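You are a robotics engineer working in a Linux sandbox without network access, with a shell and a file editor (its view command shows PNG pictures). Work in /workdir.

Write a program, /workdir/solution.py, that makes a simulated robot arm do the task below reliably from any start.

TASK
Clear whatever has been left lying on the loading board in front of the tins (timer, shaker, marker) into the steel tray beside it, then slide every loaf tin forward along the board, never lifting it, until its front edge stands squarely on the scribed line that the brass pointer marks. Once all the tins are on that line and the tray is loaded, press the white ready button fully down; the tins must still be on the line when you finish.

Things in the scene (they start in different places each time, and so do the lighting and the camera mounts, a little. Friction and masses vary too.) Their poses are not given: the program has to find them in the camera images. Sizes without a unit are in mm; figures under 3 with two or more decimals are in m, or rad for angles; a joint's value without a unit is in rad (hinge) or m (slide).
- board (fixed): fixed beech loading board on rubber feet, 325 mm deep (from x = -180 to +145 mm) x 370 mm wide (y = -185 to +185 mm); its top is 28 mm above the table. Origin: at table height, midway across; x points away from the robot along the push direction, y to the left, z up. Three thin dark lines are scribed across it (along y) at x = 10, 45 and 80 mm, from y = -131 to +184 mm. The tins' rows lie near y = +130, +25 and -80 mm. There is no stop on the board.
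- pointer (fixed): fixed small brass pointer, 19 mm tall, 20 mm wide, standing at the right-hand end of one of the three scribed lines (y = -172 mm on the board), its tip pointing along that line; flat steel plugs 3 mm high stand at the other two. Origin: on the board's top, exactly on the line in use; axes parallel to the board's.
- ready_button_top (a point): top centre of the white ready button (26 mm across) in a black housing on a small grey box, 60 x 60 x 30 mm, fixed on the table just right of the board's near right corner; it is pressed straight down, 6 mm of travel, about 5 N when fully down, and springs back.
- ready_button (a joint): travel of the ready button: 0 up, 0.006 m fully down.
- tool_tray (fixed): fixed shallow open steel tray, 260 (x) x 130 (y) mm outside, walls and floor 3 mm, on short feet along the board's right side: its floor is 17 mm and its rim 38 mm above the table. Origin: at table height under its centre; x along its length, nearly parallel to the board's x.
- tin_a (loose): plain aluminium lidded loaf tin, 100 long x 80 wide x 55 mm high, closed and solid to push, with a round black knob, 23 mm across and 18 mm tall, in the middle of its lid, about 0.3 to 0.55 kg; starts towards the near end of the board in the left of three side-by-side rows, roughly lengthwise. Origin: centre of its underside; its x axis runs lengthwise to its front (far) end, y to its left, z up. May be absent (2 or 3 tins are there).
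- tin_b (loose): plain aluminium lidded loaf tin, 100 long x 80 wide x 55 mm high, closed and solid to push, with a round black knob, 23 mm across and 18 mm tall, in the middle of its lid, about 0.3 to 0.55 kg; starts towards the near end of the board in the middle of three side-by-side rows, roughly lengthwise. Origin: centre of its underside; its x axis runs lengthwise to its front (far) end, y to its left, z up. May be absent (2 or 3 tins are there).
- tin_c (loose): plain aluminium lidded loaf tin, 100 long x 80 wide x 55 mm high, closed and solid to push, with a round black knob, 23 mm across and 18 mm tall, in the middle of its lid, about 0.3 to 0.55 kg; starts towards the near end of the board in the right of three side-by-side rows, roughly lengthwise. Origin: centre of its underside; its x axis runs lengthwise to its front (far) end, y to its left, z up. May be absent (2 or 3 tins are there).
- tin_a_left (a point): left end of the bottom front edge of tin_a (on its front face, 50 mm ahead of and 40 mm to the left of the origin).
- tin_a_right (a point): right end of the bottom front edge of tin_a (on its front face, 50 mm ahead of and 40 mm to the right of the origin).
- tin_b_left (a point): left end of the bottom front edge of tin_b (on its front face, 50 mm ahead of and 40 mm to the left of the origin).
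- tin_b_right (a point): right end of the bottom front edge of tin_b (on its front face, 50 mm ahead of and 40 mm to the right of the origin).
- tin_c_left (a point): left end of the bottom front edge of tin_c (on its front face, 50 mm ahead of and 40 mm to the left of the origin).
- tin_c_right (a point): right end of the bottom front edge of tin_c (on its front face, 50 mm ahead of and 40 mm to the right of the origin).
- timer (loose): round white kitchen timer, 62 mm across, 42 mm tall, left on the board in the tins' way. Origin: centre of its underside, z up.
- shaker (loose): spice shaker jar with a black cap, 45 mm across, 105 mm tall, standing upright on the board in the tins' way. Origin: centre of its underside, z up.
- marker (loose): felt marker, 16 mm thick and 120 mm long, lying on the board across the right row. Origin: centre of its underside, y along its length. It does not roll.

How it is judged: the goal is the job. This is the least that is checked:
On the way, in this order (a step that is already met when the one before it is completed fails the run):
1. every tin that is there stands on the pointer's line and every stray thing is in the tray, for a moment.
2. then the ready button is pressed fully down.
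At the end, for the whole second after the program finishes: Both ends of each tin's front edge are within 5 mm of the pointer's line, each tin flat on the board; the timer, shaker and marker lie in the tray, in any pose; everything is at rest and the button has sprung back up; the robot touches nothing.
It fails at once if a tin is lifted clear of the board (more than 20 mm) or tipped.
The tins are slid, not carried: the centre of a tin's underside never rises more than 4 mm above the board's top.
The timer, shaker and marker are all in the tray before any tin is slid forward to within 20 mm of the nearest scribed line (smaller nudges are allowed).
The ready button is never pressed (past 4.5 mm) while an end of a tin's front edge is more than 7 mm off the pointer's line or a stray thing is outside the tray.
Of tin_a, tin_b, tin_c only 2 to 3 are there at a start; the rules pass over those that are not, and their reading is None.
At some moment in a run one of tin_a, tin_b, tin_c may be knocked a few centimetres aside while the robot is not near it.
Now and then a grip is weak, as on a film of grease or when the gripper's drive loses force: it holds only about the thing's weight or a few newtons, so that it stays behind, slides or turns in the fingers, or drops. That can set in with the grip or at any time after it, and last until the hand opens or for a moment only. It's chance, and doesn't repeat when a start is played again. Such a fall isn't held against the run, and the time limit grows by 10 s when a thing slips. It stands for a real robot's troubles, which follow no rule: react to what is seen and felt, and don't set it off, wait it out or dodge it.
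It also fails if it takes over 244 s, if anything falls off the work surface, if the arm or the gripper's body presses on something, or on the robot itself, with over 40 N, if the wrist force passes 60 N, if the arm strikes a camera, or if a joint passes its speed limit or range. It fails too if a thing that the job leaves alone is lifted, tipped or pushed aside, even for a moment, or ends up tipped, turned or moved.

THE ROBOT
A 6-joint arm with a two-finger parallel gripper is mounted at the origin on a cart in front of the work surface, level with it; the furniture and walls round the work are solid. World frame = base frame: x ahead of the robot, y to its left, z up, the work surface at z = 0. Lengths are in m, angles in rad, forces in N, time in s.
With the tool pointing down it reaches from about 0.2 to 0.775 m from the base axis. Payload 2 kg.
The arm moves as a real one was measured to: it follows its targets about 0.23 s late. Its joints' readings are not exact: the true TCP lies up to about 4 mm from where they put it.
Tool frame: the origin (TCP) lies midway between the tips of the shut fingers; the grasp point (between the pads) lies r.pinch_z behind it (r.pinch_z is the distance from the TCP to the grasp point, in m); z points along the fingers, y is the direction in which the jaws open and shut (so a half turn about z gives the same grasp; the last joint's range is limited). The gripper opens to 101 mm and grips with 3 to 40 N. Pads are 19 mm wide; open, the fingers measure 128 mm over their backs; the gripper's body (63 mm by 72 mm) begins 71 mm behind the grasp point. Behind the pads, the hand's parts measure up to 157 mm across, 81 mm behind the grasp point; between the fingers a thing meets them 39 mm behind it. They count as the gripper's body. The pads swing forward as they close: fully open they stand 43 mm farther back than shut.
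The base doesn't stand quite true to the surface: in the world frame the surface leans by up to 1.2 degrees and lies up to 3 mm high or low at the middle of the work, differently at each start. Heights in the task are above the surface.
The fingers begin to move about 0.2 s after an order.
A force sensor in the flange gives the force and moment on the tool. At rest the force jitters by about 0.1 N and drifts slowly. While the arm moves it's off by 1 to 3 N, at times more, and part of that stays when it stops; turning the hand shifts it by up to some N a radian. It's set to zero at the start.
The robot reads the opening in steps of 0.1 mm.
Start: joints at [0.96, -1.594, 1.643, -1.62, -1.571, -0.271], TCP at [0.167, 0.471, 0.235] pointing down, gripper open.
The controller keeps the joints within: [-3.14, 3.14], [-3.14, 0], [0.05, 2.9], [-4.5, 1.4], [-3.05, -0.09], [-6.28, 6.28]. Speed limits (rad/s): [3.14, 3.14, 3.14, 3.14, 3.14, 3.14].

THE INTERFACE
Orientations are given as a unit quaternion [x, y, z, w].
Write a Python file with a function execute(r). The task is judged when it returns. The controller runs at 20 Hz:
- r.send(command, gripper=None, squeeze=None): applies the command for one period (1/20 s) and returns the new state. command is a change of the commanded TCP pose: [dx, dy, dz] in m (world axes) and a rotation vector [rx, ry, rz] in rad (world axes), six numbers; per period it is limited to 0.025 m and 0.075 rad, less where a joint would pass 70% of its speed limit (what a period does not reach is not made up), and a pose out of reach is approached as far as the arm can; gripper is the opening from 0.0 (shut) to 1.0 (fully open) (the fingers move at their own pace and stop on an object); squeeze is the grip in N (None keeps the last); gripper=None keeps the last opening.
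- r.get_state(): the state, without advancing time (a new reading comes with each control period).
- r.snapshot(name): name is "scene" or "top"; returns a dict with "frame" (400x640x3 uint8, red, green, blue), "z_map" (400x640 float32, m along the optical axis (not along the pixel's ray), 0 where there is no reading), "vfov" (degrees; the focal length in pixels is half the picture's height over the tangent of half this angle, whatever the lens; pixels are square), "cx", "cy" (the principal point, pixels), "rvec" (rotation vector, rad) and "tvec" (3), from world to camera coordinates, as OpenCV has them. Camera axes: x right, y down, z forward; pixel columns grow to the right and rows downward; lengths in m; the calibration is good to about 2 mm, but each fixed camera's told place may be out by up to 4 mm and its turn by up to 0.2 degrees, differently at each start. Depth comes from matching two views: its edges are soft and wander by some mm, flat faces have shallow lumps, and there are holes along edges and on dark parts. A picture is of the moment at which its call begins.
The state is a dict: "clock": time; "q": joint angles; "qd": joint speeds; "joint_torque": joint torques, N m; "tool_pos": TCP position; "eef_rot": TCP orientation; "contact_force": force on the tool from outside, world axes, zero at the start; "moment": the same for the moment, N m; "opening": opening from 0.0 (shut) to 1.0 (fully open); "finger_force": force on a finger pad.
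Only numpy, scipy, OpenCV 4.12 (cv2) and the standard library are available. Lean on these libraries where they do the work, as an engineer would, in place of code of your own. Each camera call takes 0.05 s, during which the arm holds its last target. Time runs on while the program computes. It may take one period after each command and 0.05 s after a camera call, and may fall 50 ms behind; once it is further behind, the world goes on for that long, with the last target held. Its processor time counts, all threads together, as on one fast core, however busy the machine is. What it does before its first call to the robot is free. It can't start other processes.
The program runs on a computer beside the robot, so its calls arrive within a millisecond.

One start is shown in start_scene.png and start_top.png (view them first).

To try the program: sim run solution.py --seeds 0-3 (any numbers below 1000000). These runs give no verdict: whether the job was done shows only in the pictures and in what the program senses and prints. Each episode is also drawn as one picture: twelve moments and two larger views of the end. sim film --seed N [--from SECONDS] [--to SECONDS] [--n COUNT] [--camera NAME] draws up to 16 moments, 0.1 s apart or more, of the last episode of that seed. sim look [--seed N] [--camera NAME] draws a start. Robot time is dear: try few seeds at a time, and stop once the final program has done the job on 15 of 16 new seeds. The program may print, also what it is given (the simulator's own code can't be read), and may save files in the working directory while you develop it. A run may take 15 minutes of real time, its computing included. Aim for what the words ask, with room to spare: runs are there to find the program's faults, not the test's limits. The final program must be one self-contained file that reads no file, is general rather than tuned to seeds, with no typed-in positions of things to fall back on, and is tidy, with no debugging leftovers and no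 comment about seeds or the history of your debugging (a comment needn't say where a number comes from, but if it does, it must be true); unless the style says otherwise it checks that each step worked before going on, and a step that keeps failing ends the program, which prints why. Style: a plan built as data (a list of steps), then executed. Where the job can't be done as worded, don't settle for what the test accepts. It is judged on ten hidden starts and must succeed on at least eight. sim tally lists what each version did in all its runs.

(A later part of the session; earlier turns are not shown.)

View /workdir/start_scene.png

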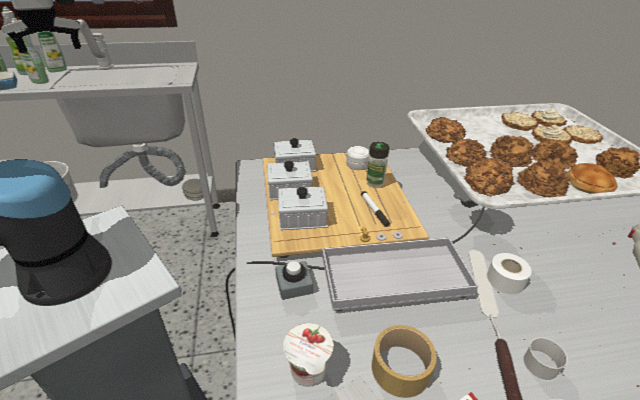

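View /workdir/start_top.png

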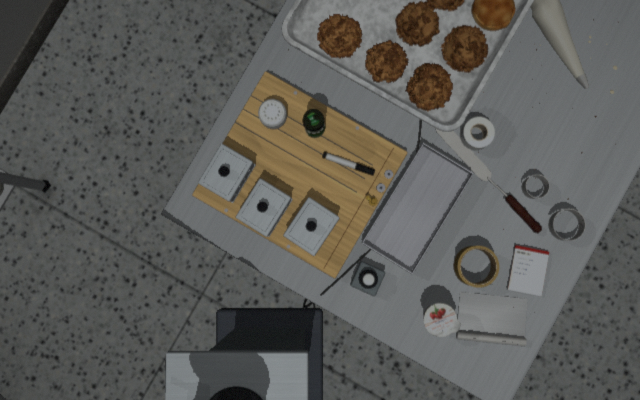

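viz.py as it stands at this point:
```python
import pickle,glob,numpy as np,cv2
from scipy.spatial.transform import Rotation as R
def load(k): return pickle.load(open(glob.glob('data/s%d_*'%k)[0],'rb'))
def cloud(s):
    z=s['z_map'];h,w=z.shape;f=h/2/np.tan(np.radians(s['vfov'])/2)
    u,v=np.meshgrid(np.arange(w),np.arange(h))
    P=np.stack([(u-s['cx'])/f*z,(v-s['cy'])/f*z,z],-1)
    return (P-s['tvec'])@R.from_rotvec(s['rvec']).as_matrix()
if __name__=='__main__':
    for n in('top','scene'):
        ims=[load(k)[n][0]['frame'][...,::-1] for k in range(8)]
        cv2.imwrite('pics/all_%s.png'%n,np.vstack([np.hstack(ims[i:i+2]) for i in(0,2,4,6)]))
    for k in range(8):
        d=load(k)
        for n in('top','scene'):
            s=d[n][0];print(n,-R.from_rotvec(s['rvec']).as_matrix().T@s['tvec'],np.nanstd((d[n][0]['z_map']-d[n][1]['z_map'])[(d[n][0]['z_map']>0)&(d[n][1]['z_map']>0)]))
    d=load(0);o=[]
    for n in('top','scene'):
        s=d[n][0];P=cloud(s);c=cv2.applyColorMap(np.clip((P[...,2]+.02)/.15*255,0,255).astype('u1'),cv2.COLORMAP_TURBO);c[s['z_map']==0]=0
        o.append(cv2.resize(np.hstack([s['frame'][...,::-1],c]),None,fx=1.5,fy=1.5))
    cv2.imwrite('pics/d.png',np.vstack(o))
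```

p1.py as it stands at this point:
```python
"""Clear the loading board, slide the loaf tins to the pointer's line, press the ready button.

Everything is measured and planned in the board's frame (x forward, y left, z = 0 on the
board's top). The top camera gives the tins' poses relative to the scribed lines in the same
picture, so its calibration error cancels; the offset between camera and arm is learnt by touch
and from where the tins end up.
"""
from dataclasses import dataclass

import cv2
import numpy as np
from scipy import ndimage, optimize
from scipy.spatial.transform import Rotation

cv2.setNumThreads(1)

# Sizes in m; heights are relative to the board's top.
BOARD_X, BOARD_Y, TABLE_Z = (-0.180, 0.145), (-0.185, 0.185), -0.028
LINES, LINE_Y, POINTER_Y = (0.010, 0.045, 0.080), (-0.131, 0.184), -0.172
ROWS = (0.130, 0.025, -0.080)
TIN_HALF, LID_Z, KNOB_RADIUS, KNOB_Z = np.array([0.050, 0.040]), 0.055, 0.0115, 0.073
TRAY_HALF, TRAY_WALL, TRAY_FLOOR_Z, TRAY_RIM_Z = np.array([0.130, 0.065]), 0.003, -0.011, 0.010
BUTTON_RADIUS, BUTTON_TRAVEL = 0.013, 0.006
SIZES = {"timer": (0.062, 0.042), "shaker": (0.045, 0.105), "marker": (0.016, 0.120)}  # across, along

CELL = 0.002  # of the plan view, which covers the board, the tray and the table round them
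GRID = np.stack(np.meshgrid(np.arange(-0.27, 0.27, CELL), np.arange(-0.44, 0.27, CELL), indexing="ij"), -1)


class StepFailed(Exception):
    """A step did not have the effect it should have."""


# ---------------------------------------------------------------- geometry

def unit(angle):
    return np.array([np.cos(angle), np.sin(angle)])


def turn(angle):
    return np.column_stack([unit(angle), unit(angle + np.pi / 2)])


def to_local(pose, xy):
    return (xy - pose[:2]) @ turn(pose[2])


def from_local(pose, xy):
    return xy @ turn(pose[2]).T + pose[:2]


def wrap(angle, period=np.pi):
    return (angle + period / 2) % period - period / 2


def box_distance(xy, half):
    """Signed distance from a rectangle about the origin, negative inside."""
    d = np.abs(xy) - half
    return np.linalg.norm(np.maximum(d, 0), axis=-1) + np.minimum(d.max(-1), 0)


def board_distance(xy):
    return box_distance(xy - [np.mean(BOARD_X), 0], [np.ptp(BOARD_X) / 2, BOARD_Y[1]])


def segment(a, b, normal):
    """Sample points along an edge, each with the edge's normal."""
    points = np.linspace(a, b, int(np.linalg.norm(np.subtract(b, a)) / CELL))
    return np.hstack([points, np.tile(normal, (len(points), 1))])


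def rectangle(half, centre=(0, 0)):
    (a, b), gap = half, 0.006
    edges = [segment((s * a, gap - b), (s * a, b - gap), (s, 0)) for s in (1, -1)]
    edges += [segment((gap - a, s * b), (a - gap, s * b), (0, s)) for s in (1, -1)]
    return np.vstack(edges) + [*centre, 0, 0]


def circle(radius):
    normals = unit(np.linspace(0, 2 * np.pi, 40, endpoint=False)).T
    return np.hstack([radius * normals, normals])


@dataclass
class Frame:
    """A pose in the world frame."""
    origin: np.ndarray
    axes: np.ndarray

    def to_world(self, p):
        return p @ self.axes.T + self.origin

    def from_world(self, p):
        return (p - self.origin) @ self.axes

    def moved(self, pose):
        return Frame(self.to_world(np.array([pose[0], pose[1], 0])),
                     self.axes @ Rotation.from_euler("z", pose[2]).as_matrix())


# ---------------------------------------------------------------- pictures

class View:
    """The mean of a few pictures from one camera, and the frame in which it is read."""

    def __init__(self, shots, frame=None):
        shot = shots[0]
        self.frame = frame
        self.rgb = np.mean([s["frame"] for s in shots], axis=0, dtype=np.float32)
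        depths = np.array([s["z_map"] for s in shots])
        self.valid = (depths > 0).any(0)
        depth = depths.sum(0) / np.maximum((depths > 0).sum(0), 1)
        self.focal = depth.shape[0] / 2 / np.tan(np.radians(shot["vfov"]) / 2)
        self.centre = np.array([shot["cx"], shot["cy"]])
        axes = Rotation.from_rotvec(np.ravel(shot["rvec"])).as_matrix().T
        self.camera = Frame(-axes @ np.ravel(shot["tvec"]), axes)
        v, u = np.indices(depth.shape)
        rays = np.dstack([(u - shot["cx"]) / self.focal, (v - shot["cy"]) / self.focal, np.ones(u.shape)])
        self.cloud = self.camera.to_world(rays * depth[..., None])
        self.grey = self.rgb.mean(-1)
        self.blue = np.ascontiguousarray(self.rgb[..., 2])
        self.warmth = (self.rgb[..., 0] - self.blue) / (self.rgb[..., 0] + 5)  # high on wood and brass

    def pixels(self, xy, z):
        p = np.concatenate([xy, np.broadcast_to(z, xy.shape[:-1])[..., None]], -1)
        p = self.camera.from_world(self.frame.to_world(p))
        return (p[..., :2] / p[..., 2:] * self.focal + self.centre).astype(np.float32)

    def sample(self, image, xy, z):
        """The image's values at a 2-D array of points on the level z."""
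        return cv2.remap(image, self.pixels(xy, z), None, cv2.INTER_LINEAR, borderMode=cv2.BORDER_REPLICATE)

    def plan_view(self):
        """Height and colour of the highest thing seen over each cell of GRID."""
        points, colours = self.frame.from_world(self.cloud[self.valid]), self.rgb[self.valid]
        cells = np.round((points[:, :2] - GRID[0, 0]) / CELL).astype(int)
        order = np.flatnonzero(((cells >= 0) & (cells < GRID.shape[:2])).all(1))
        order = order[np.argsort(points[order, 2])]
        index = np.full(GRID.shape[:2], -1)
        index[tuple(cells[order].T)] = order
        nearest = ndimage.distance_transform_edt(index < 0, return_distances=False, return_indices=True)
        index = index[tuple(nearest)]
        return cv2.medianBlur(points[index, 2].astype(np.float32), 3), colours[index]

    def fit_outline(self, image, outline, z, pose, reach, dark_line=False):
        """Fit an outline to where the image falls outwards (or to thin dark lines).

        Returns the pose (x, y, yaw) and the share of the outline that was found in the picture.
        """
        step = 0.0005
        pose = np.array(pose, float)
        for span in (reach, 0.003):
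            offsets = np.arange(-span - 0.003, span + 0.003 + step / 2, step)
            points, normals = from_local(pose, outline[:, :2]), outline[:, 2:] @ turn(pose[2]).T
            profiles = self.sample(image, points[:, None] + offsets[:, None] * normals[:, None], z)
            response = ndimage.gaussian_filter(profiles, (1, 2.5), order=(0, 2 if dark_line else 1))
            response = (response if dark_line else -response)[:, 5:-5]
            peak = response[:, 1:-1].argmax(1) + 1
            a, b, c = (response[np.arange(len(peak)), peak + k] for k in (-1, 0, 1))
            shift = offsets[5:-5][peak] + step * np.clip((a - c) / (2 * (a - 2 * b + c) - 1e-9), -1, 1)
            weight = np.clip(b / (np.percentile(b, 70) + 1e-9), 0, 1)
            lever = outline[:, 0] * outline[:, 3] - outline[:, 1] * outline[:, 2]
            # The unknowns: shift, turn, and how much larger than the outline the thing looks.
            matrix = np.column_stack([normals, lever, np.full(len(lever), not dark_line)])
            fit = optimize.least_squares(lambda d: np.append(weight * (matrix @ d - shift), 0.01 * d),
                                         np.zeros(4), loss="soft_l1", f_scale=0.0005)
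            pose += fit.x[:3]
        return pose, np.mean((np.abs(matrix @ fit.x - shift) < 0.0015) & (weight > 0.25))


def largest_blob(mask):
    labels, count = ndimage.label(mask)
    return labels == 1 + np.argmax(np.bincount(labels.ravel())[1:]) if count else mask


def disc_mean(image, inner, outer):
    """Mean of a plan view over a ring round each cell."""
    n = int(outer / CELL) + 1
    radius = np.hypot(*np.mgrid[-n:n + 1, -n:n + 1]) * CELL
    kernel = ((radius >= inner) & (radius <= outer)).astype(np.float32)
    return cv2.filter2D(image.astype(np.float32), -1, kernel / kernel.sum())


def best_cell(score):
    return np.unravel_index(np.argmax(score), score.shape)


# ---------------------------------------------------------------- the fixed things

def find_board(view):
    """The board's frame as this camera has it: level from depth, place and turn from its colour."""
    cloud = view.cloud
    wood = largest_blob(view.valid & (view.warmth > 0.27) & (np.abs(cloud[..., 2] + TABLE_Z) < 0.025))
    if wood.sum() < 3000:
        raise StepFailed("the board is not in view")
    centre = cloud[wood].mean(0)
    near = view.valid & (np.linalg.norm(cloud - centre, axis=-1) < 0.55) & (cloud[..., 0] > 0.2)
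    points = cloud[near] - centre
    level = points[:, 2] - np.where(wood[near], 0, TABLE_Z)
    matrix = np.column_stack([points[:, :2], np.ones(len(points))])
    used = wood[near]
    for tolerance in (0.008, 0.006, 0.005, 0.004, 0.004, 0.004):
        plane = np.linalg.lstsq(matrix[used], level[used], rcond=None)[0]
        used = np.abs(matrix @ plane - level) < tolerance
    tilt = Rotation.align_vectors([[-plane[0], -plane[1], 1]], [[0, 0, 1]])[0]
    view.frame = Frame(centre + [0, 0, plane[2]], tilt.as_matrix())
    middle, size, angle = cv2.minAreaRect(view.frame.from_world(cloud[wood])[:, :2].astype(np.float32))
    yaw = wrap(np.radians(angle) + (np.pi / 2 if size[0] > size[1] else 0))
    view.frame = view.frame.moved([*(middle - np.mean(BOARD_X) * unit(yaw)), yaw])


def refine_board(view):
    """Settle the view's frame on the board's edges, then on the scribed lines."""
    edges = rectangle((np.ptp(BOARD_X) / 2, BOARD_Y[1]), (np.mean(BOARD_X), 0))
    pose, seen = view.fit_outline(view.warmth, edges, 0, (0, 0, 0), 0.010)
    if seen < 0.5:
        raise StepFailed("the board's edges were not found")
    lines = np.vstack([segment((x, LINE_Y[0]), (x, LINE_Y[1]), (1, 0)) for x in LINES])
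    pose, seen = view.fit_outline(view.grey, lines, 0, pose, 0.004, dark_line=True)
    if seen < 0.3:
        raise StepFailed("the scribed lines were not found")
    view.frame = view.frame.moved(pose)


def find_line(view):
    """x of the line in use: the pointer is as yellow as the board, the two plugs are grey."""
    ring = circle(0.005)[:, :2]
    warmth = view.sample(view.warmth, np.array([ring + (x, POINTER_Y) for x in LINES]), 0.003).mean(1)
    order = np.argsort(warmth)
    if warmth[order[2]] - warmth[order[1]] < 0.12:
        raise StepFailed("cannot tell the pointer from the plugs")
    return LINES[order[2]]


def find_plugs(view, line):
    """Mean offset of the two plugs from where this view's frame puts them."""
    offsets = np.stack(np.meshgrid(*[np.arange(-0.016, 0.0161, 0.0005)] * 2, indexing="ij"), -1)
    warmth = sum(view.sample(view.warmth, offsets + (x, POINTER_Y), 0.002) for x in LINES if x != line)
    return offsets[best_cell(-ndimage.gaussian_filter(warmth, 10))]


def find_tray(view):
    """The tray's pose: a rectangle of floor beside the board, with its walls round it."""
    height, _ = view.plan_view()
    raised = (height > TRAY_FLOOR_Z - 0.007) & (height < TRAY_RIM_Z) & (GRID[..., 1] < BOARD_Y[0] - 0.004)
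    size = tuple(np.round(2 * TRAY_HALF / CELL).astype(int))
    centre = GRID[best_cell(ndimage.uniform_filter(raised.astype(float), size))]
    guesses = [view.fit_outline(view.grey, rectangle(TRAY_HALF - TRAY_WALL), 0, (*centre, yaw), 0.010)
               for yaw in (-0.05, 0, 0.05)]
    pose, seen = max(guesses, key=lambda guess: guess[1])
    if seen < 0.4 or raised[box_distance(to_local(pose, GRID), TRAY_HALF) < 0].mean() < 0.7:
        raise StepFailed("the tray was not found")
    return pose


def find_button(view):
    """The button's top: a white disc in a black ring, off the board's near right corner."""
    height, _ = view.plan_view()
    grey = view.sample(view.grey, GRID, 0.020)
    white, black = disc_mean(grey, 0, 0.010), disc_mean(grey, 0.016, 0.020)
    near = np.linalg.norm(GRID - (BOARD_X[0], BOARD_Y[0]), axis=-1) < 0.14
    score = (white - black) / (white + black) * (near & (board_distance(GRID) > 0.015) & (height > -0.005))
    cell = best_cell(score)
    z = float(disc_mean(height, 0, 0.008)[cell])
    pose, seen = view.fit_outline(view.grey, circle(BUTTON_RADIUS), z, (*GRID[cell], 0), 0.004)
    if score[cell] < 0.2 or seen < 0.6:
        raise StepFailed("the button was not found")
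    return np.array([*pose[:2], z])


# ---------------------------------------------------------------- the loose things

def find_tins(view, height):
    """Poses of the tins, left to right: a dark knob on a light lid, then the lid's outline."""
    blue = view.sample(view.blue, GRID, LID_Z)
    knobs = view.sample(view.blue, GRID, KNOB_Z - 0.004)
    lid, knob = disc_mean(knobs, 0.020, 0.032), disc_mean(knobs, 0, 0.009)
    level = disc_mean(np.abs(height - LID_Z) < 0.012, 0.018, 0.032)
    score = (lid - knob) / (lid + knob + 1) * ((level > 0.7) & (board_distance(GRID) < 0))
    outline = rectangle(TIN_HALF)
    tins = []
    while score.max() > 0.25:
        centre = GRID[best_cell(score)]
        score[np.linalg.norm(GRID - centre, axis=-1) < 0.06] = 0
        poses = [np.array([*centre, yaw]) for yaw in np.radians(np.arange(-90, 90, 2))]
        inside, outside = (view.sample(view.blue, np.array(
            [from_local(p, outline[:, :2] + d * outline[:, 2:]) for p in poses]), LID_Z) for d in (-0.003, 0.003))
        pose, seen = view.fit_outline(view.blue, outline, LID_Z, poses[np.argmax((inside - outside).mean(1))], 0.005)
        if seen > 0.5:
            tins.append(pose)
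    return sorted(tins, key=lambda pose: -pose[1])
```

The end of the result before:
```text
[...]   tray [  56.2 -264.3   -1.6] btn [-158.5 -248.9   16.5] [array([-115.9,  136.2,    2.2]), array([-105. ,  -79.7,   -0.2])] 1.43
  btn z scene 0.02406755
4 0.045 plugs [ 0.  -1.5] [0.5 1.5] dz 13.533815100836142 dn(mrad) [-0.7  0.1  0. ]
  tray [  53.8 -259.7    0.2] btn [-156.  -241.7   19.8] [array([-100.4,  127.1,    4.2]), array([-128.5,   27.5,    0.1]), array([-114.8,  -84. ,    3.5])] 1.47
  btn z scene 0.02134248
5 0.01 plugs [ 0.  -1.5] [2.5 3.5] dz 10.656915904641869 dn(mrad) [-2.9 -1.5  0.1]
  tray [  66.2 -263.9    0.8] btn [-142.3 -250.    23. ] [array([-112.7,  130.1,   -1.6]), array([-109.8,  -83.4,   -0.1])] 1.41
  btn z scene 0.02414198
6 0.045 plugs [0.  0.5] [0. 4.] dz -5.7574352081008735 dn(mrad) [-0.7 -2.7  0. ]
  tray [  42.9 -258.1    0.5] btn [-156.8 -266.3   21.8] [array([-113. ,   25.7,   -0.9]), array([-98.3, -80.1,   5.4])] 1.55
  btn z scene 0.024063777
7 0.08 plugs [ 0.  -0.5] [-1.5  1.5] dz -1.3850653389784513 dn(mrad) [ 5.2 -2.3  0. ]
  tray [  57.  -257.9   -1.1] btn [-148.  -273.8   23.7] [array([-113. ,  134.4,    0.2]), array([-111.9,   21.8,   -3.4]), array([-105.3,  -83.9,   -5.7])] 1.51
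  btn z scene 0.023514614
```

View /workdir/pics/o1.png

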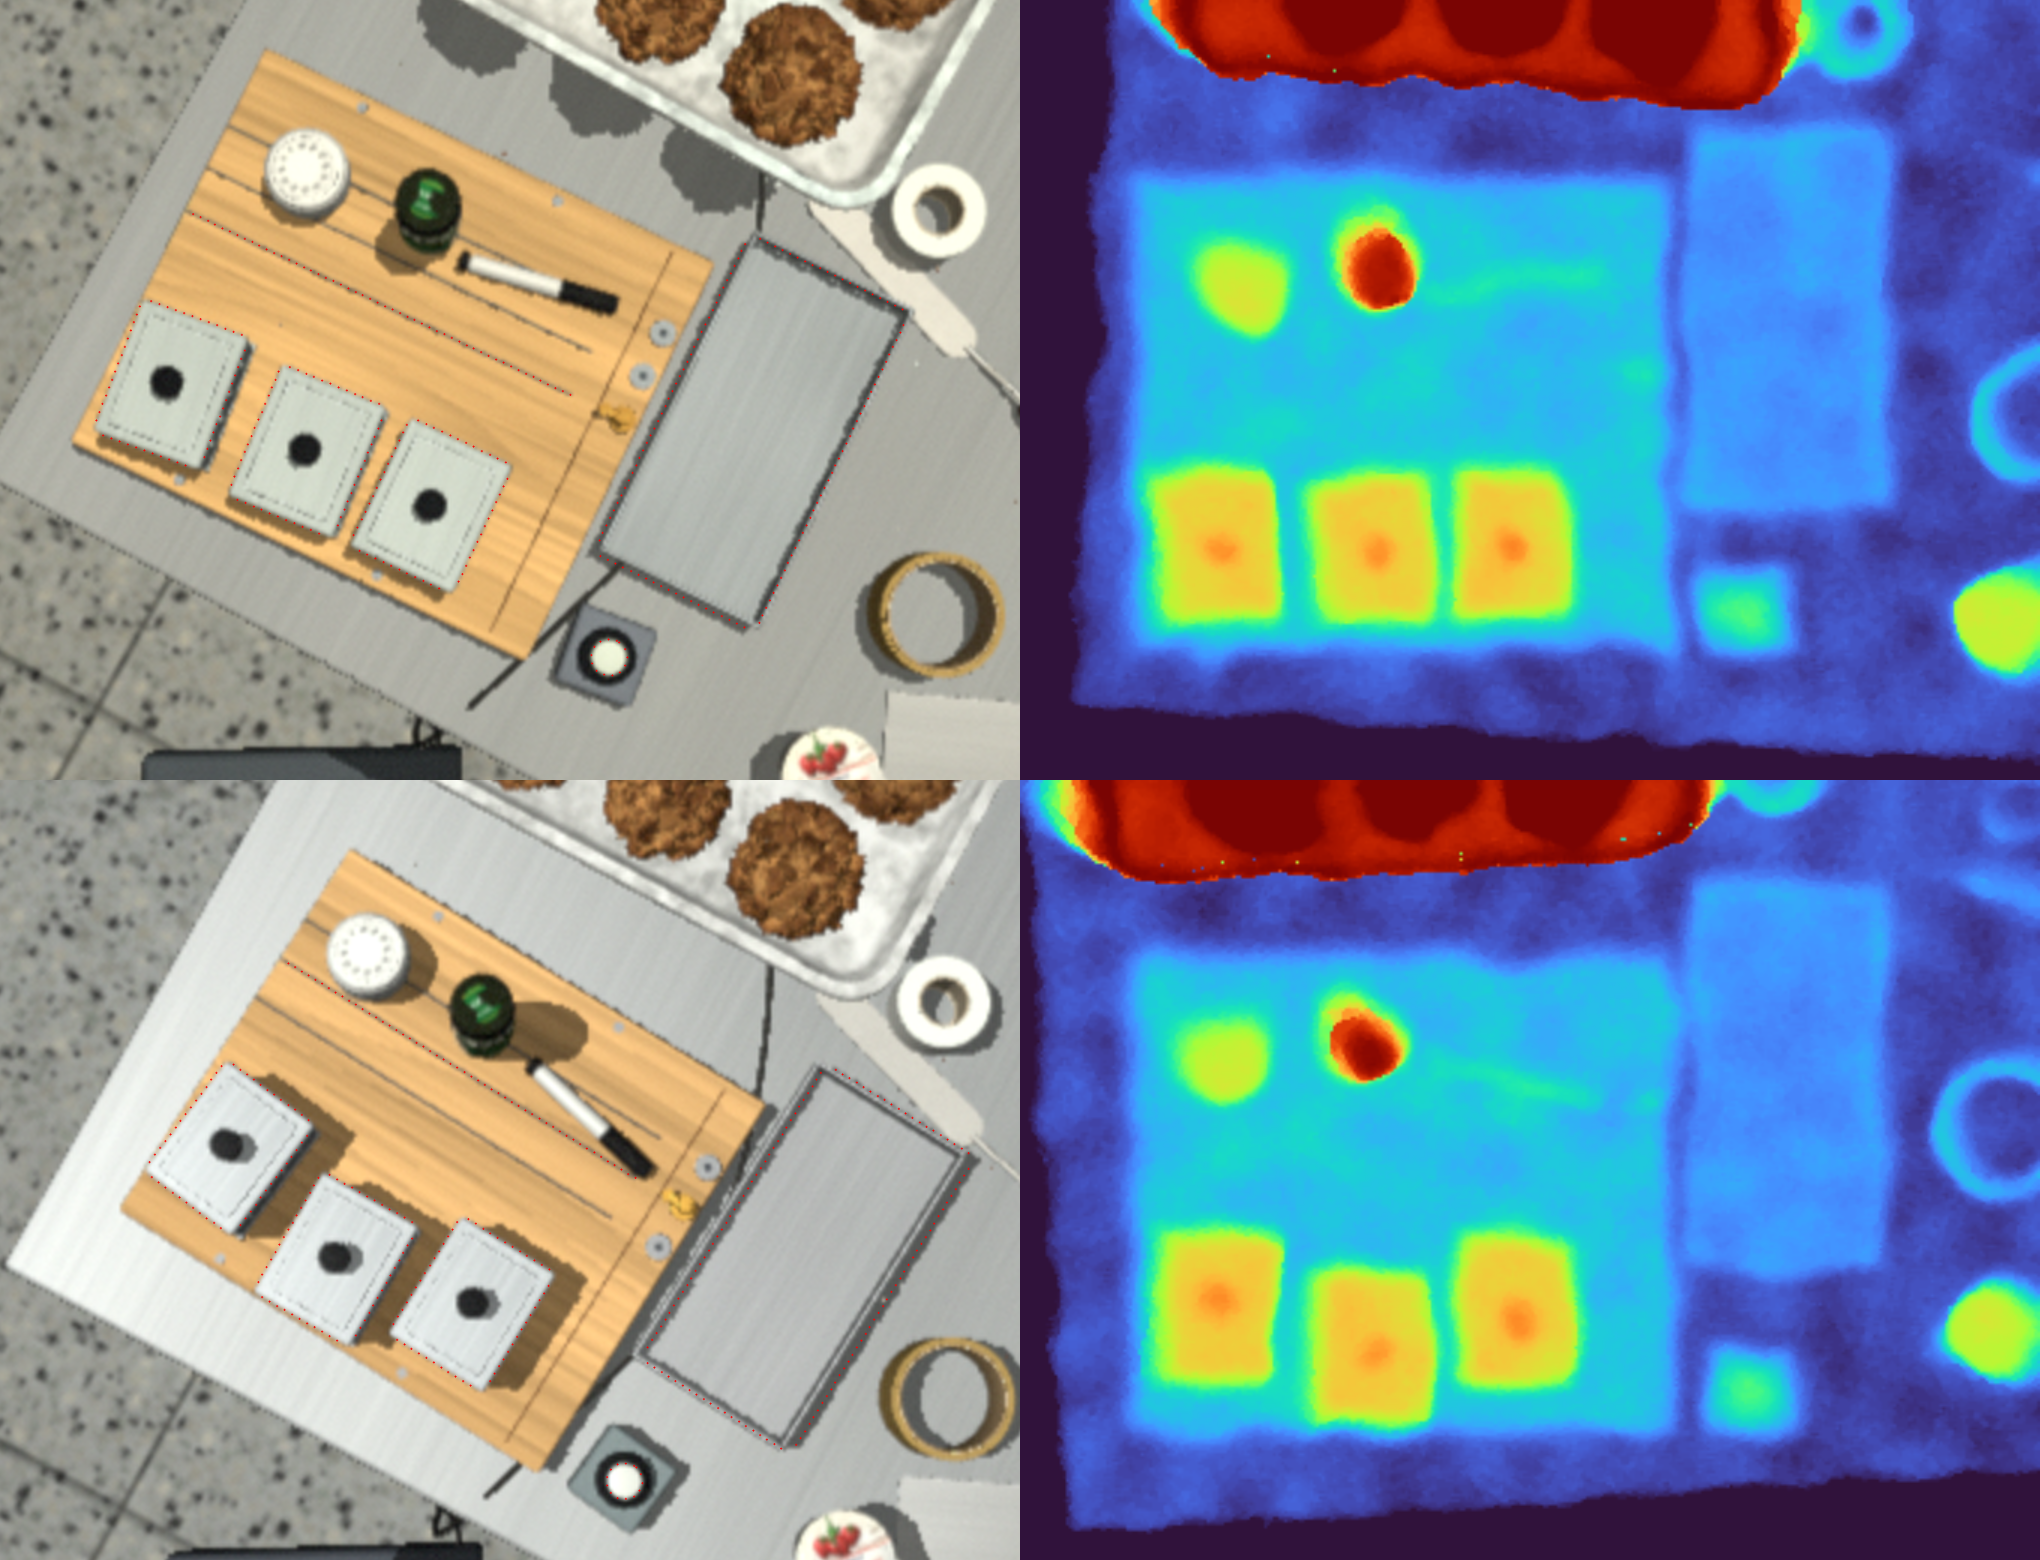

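```bash
cd /workdir; python3 - <<'E'
s=open('p1.py').read()
s=s.replace("        return pose, np.mean((np.abs(matrix @ fit.x - shift) < 0.0015) & (weight > 0.25))","        self.growth=fit.x[3]\n        return pose, np.mean((np.abs(matrix @ fit.x - shift) < 0.0015) & (weight > 0.25))")
open('p1.py','w').write(s)
E
cat > t2.py <<'E'
from viz import load
from p1 import *
np.set_printoptions(precision=2,suppress=True,linewidth=200)
for k in range(8):
    d=load(k);v=View(d['top']);find_board(v);refine_board(v)
    s=View(d['scene']);find_board(s);dz=-s.frame.from_world(v.frame.origin)[2]
    edges = rectangle((np.ptp(BOARD_X) / 2, BOARD_Y[1]), (np.mean(BOARD_X), 0))
    o=[]
    for im in (v.warmth,v.rgb[...,0]-v.blue):
        p,seen=v.fit_outline(np.ascontiguousarray(im),edges,0,(0,0,0),.005);o+=[*p*1e3,seen,v.growth/.174*1350]
    print(k,np.array(o),'scene-top',round(dz*1e3,1),'ztop',v.frame.to_world(np.array([0,-.1,0]))[2].round(4))
E
python3 t2.py
cp p1.py e1.py; cat >> e1.py <<'E'

class Arm:
    def __init__(s,r,frame):
        s.r=r;s.f=frame;st=r.get_state();s.p=st['tool_pos'].copy();s.R=Rotation.from_quat(st['eef_rot']);s.st=st
        y=frame.axes.T@s.R.as_matrix()[:,1];s.pose=np.array([*frame.from_world(s.p),np.arctan2(y[1],y[0])])
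    def cmd(s,pose,g=None,q=None):
        p=s.f.to_world(pose[:3]);y=np.array([*unit(pose[3]),0]);z=np.array([0,0,-1.]);R=Rotation.from_matrix(s.f.axes@np.column_stack([np.cross(y,z),y,z]))
        s.st=s.r.send([*(p-s.p),*(R*s.R.inv()).as_rotvec()],g,q);s.p=p;s.R=R;s.pose=np.array(pose)
    def log(s,t=''):
        print(t,round(s.st['clock'],2),s.pose[:3]*1e3,s.f.from_world(s.st['tool_pos'])*1e3,s.st['contact_force']@s.f.axes,round(s.st['opening']*101,1),round(s.st['finger_force'],1))
    def move(s,goal,v=.25,g=None,log=0):
        a=s.pose.copy();d=np.array(goal)-a;T=max(np.linalg.norm(d[:3])/v*1.5,abs(d[3])/.8,.3);n=int(T*20)+1
        for i in range(1,n+1):
            t=i/n;s.cmd(a+d*t*t*(3-2*t),g)
            if log and i%log==0:s.log()
    def wait(s,n,g=None,q=None,log=0):
        for i in range(n):
            s.cmd(s.pose,g,q)
            if log and i%log==0:s.log()
    def touch(s,v=.004,log=False):
        s.wait(10);f0=s.st['contact_force'][2];L=[]
        for i in range(400):
            s.cmd(s.pose-[0,0,v/20,0]);L.append((s.pose[2]*1e3,s.f.from_world(s.st['tool_pos'])[2]*1e3,s.st['contact_force'][2]-f0))
            if L[-1][2]>3:break
        z=L[-1][1]/1e3
        s.pose=s.pose.copy();s.pose[2]=z+.002
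        for i in range(10):
            s.wait(1);L.append((s.pose[2]*1e3,s.f.from_world(s.st['tool_pos'])[2]*1e3,s.st['contact_force'][2]-f0))
        if log:print(np.array(L[-20:]).T)
        print('touch',z*1e3,'open',s.st['opening']*101,'peak',max(l[2] for l in L));return z
def execute(r):
    np.set_printoptions(precision=1,suppress=True,linewidth=200)
    v=View([r.snapshot('top') for _ in range(3)]);find_board(v);refine_board(v);F=v.frame
    tins=find_tins(v,v.plan_view()[0]);print([t*[1e3,1e3,57.3] for t in tins])
    a=Arm(r,F);a.log()
    a.move([-.01,-.06,.2,np.pi/2],g=0);a.wait(10,log=2)
    a.move([-.01,-.06,.022,np.pi/2]);z0=a.touch(log=True)
    for w,dz in((.023,0),(.045,.003),(.062,.008),(.08,.015)):
        a.move([-.01,-.06,z0+.006,np.pi/2]);a.wait(20,w/.101,log=2 if w==.045 else 0);a.move([-.01,-.06,z0+.004-dz,np.pi/2],.03);a.touch()
    a.move([-.01,-.06,.01,np.pi/2]);a.wait(30,0,log=3)
    a.move([-.01,-.06,.14,np.pi/2])
    for x,y in ((-.02,.13),(.05,-.02)):
        if x>0: break
        a.move([x,y,.14,np.pi/2]);a.move([x,y,z0+.008,np.pi/2]);a.touch();a.move([x,y,.14,np.pi/2])
    t=tins[-1];a.move([t[0],t[1],.14,np.pi/2+t[2]],g=.5);a.move([t[0],t[1],z0+.058,np.pi/2+t[2]],.1);a.wait(8);a.log()
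    a.wait(24,0,25,log=2)
    a.move([t[0]+.06,t[1],z0+.058,np.pi/2+t[2]+.12],.05,log=3);a.wait(8,log=2)
    for i in range(4):
        a.pose[2]-=.0003;a.wait(8);a.log('down')
    a.wait(15,.5,log=3);p=a.pose.copy();a.move(p+[0,0,.09,0]);a.move([-.27,.28,.2,np.pi/2]);a.wait(8)
    sh=[r.snapshot('top') for _ in range(3)];v=View(sh,F);cv2.imwrite('pics/park.png',sh[0]['frame'][...,::-1])
    print(p*[1e3,1e3,1e3,57.3],[t*[1e3,1e3,57.3] for t in find_tins(v,v.plan_view()[0])])
E
sim run e1.py --seeds 4
```

```text
0 [-0.44  0.   -0.09  1.   -0.11 -0.16  0.02 -0.05  1.   -4.18] scene-top 3.6 ztop 0.0242
1 [ 0.22  0.   -0.17  0.99 -4.87  0.17  0.06 -0.03  0.99 -7.75] scene-top -1.7 ztop 0.0288
2 [ 0.07 -0.    0.08  0.99  1.38 -0.17  0.46  0.06  0.99 -2.33] scene-top 2.6 ztop 0.0249
3 [-0.45  0.   -0.14  0.93  1.78 -0.39  0.29 -0.48  0.93 -0.82] scene-top 9.1 ztop 0.0264
4 [-0.54  0.    0.03  0.94  7.6  -0.52  0.02  0.11  0.94  5.62] scene-top 13.5 ztop 0.0122
5 [-0.34 -0.   -0.4   1.    6.28 -0.35  0.06 -0.36  1.    4.5 ] scene-top 10.7 ztop 0.0175
6 [-0.2   0.   -0.11  1.   -6.53 -0.14  0.09 -0.13  1.   -8.61] scene-top -5.8 ztop 0.0374
7 [-0.07 -0.    0.74  0.93  0.13 -0.06  0.05  0.81  0.93 -2.45] scene-top -1.4 ztop 0.0253
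seed 4: ran (52.08 s, 0.23 s of it while the program computed)
  peaks (forces smoothed over 0.04 s; joint_speed as a share of its limit): {'wrist_N': 47.74, 'joint_speed': 0.34}
  printed:
    [array([-112.7,  130.1,   -1.6]), array([-109.8,  -83.4,   -0.1])]
     0.32 [-691.6  298.6  215.6] [-691.6  298.6  215.6] [0.  0.1 0.3] 101.0 0.0
     5.02 [-10. -60. 200.] [-14.2 -57.8 200.1] [ 3.   1.3 -0.2] -0.0 0.0
     5.12 [-10. -60. 200.] [-11.9 -59.  200. ] [ 3.   1.2 -0.5] -0.0 0.0
     5.22 [-10. -60. 200.] [-10.9 -59.5 200. ] [ 3.2  1.5 -0.4] -0.0 0.0
     5.32 [-10. -60. 200.] [-10.4 -59.8 200. ] [2.9 1.2 0.4] -0.0 0.0
     5.42 [-10. -60. 200.] [-10.2 -59.9 200. ] [2.8 1.7 0.2] -0.0 0.0
    [[14.8 14.6 14.4 14.2 14.  13.8 13.6 13.4 13.2 13.  15.9 15.9 15.9 15.9 15.9 15.9 15.9 15.9 15.9 15.9]
     [15.7 15.5 15.3 15.1 14.9 14.7 14.5 14.3 14.1 13.9 13.9 13.9 14.1 14.6 14.9 15.2 15.5 15.6 15.7 15.8]
     [-0.3 -0.2 -0.  -0.2 -0.   0.3  0.6  0.3  0.   3.2  6.8  2.3 -0.2  0.   0.1  0.1  0.1 -0.2 -0.2 -0.1]]
    touch 13.904244078045027 open -0.0 peak 6.772664573067753
    touch 12.011584754661568 open 23.061666666666664 peak 6.440869375018747
     14.62 [-10.  -60.   19.9] [-10.  -60.   17.3] [3.1 1.1 0.7] 23.1 0.0
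     14.72 [-10.  -60.   19.9] [-10.  -60.   18.7] [ 3.1  1.3 -0.4] 23.1 0.0
     14.82 [-10.  -60.   19.9] [-10.  -60.   19.3] [ 3.2  0.8 -0.2] 28.0 0.0
     14.92 [-10.  -60.   19.9] [-10.  -60.   19.7] [ 3.3  1.  -0. ] 40.8 0.0
     15.02 [-10.  -60.   19.9] [-10.  -60.   19.8] [ 3.2  0.7 -0.3] 45.0 0.0
     15.12 [-10.  -60.   19.9] [-10.  -60.   19.9] [ 2.9  1.  -0.1] 45.0 0.0
     15.22 [-10.  -60.   19.9] [-10.  -60.   19.9] [ 2.9  0.9 -0.3] 45.0 0.0
     15.32 [-10.  -60.   19.9] [-10.  -60.   19.9] [ 3.5  1.1 -0.2] 45.0 0.0
     15.42 [-10.  -60.   19.9] [-10.  -60.   19.9] [3.3 0.8 0. ] 45.0 0.0
     15.52 [-10.  -60.   19.9] [-10.  -60.   19.9] [ 3.1  0.8 -0.3] 45.0 0.0
    touch 7.637381132863671 open 45.02515873015872 peak 7.2062660440603725
    touch 2.072944630530694 open 62.04686507936508 peak 7.54060096558402
    touch -6.95535760110686 open 80.0294742063492 peak 6.901381335305162
     30.37 [-10. -60.  10.] [-10.  -60.    3.4] [ 2.4  2.  -1.2] 80.0 0.0
     30.52 [-10. -60.  10.] [ -9.9 -60.    7.9] [2.9 0.9 0.1] 80.0 0.0
     30.67 [-10. -60.  10.] [-10.  -60.    9.4] [ 2.8  1.3 -0.7] 62.3 0.0
     30.82 [-10. -60.  10.] [-10.  -60.    9.8] [ 3.3  1.4 -0.5] 43.1 0.0
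     30.97 [-10. -60.  10.] [ -9.4 -58.7  11.3] [-4.  12.7 20. ] 25.5 9.5
     31.12 [-10. -60.  10.] [ -8.2 -58.7  12.8] [-0.1 14.5 28.8] 10.3 13.3
     31.27 [-10. -60.  10.] [ -7.8 -58.6  13.3] [-4.  10.4 42.3] 1.9 21.3
     31.42 [-10. -60.  10.] [ -7.8 -58.6  13.3] [-3.7 10.4 42.4] 1.9 21.3
     31.57 [-10. -60.  10.] [ -7.8 -58.6  13.3] [-3.9 10.4 42.5] 1.9 21.3
     31.72 [-10. -60.  10.] [ -7.8 -58.6  13.3] [-4.1 10.5 42.6] 1.9 21.3
    touch 14.49272389456413 open -0.0 peak 6.4278249521733635
     41.22 [-109.8  -83.4   71.9] [-109.8  -83.4   72.3] [3.1 0.8 0.1] 50.5 0.0
     41.27 [-109.8  -83.4   71.9] [-109.8  -83.4   72.1] [3.3 0.6 0.2] 50.5 0.0
     41.37 [-109.8  -83.4   71.9] [-109.8  -83.4   72. ] [3.1 0.9 0.1] 50.5 0.0
     41.47 [-109.8  -83.4   71.9] [-109.8  -83.4   72. ] [3.2 1.  0. ] 45.4 0.0
     41.57 [-109.8  -83.4   71.9] [-109.8  -83.4   71.9] [ 3.2  0.9 -0.1] 32.8 0.0
     41.67 [-109.8  -83.4   71.9] [-109.6  -83.4   72.1] [1.4 0.8 8.1] 21.6 21.9
     41.77 [-109.8  -83.4   71.9] [-109.6  -83.4   72.2] [1.8 1.1 5.1] 21.6 21.4
     41.87 [-109.8  -83.4   71.9] [-109.6  -83.4   72.2] [2.1 1.  5.4] 21.6 21.4
     41.97 [-109.8  -83.4   71.9] [-109.6  -83.4   72.2] [2.  1.2 5.2] 21.6 21.4
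     42.07 [-109.8  -83.4   71.9] [-109.6  -83.4   72.2] [2.  1.3 4.9] 21.6 21.4
     42.17 [-109.8  -83.4   71.9] [-109.6  -83.4   72.2] [1.9 1.4 5. ] 21.6 21.4
     42.27 [-109.8  -83.4   71.9] [-109.6  -83.4   72.2] [2.  1.1 4.7] 21.6 21.4
     42.37 [-109.8  -83.4   71.9] [-109.6  -83.4   72.2] [1.9 1.  5.1] 21.6 21.4
     42.57 [-108.7  -83.4   71.9] [-109.6  -83.4   72.2] [1.  1.3 5.7] 21.6 21.5
     42.72 [-105.5  -83.4   71.9] [-108.8  -83.4   72.2] [1.5 1.2 5.8] 21.6 21.5
     42.87 [-100.8  -83.4   71.9] [-106.5  -83.4   72.2] [1.8 1.6 5.2] 21.6 21.5
     43.02 [-94.9 -83.4  71.9] [-102.6  -83.4   72.2] [0.9 0.7 4.4] 21.6 21.4
     43.17 [-88.2 -83.4  71.9] [-97.4 -83.4  72.2] [0.5 0.8 3.9] 21.6 21.4
     43.32 [-81.  -83.4  71.9] [-91.1 -83.4  72.2] [0.9 0.5 3.6] 21.6 21.4
     43.47 [-73.7 -83.4  71.9] [-84.3 -83.4  72.1] [0.8 0.9 3.8] 21.6 21.4
     43.62 [-66.8 -83.4  71.9] [-77.2 -83.4  72.1] [1.1 1.1 3.4] 21.6 21.4
     43.77 [-60.5 -83.4  71.9] [-70.2 -83.4  72.1] [2.1 1.5 2.3] 21.6 21.5
     43.92 [-55.4 -83.4  71.9] [-63.7 -83.4  72.1] [1.8 1.7 2.8] 21.6 21.5
     44.07 [-51.7 -83.4  71.9] [-58.1 -83.4  72.1] [1.1 2.1 3.3] 21.6 21.5
     44.22 [-49.9 -83.4  71.9] [-53.8 -83.4  72.2] [1.2 0.8 3.8] 21.6 21.6
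     44.32 [-49.8 -83.4  71.9] [-51.8 -83.4  72.2] [0.4 1.  4.2] 21.6 21.6
     44.42 [-49.8 -83.4  71.9] [-50.7 -83.4  72.2] [0.8 1.3 4.4] 21.6 21.6
     44.52 [-49.8 -83.4  71.9] [-50.1 -83.4  72.2] [0.9 1.1 4.6] 21.6 21.6
     44.62 [-49.8 -83.4  71.9] [-49.9 -83.4  72.2] [0.8 1.5 4.8] 21.6 21.6
    down 45.07 [-49.8 -83.4  71.6] [-49.6 -83.4  72.1] [0.1 1.1 7.4] 21.6 21.8
    down 45.47 [-49.8 -83.4  71.3] [-49.4 -83.4  72. ] [-0.4  1.1 10.8] 21.6 22.1
    down 45.87 [-49.8 -83.4  71. ] [-49.3 -83.4  72. ] [-0.8  1.  13.9] 21.6 22.4
    down 46.27 [-49.8 -83.4  70.7] [-49.1 -83.4  71.9] [-1.7  0.9 17.1] 21.6 22.7
     46.32 [-49.8 -83.4  70.7] [-49.1 -83.4  71.9] [-1.7  1.1 17. ] 21.6 22.8
     46.47 [-49.8 -83.4  70.7] [-49.1 -83.4  71.9] [-1.8  1.2 17.4] 21.6 22.8
     46.62 [-49.8 -83.4  70.7] [-49.8 -83.4  70.8] [3.  1.3 0.1] 39.3 0.0
     46.77 [-49.8 -83.4  70.7] [-49.8 -83.4  70.7] [ 3.  1. -0.] 50.5 0.0
     46.92 [-49.8 -83.4  70.7] [-49.8 -83.4  70.7] [ 3.1  1.5 -0. ] 50.5 0.0
    [-49.8 -83.4  70.7  96.8] [array([-112.6,  130.1,   -1.7]), array([-49. , -83.8,   6.7])]
seed 4 drawn, picture: /workdir/pics/film_9_4.png
1 run
```

View /workdir/pics/film_9_4.png

View /workdir/pics/park.png

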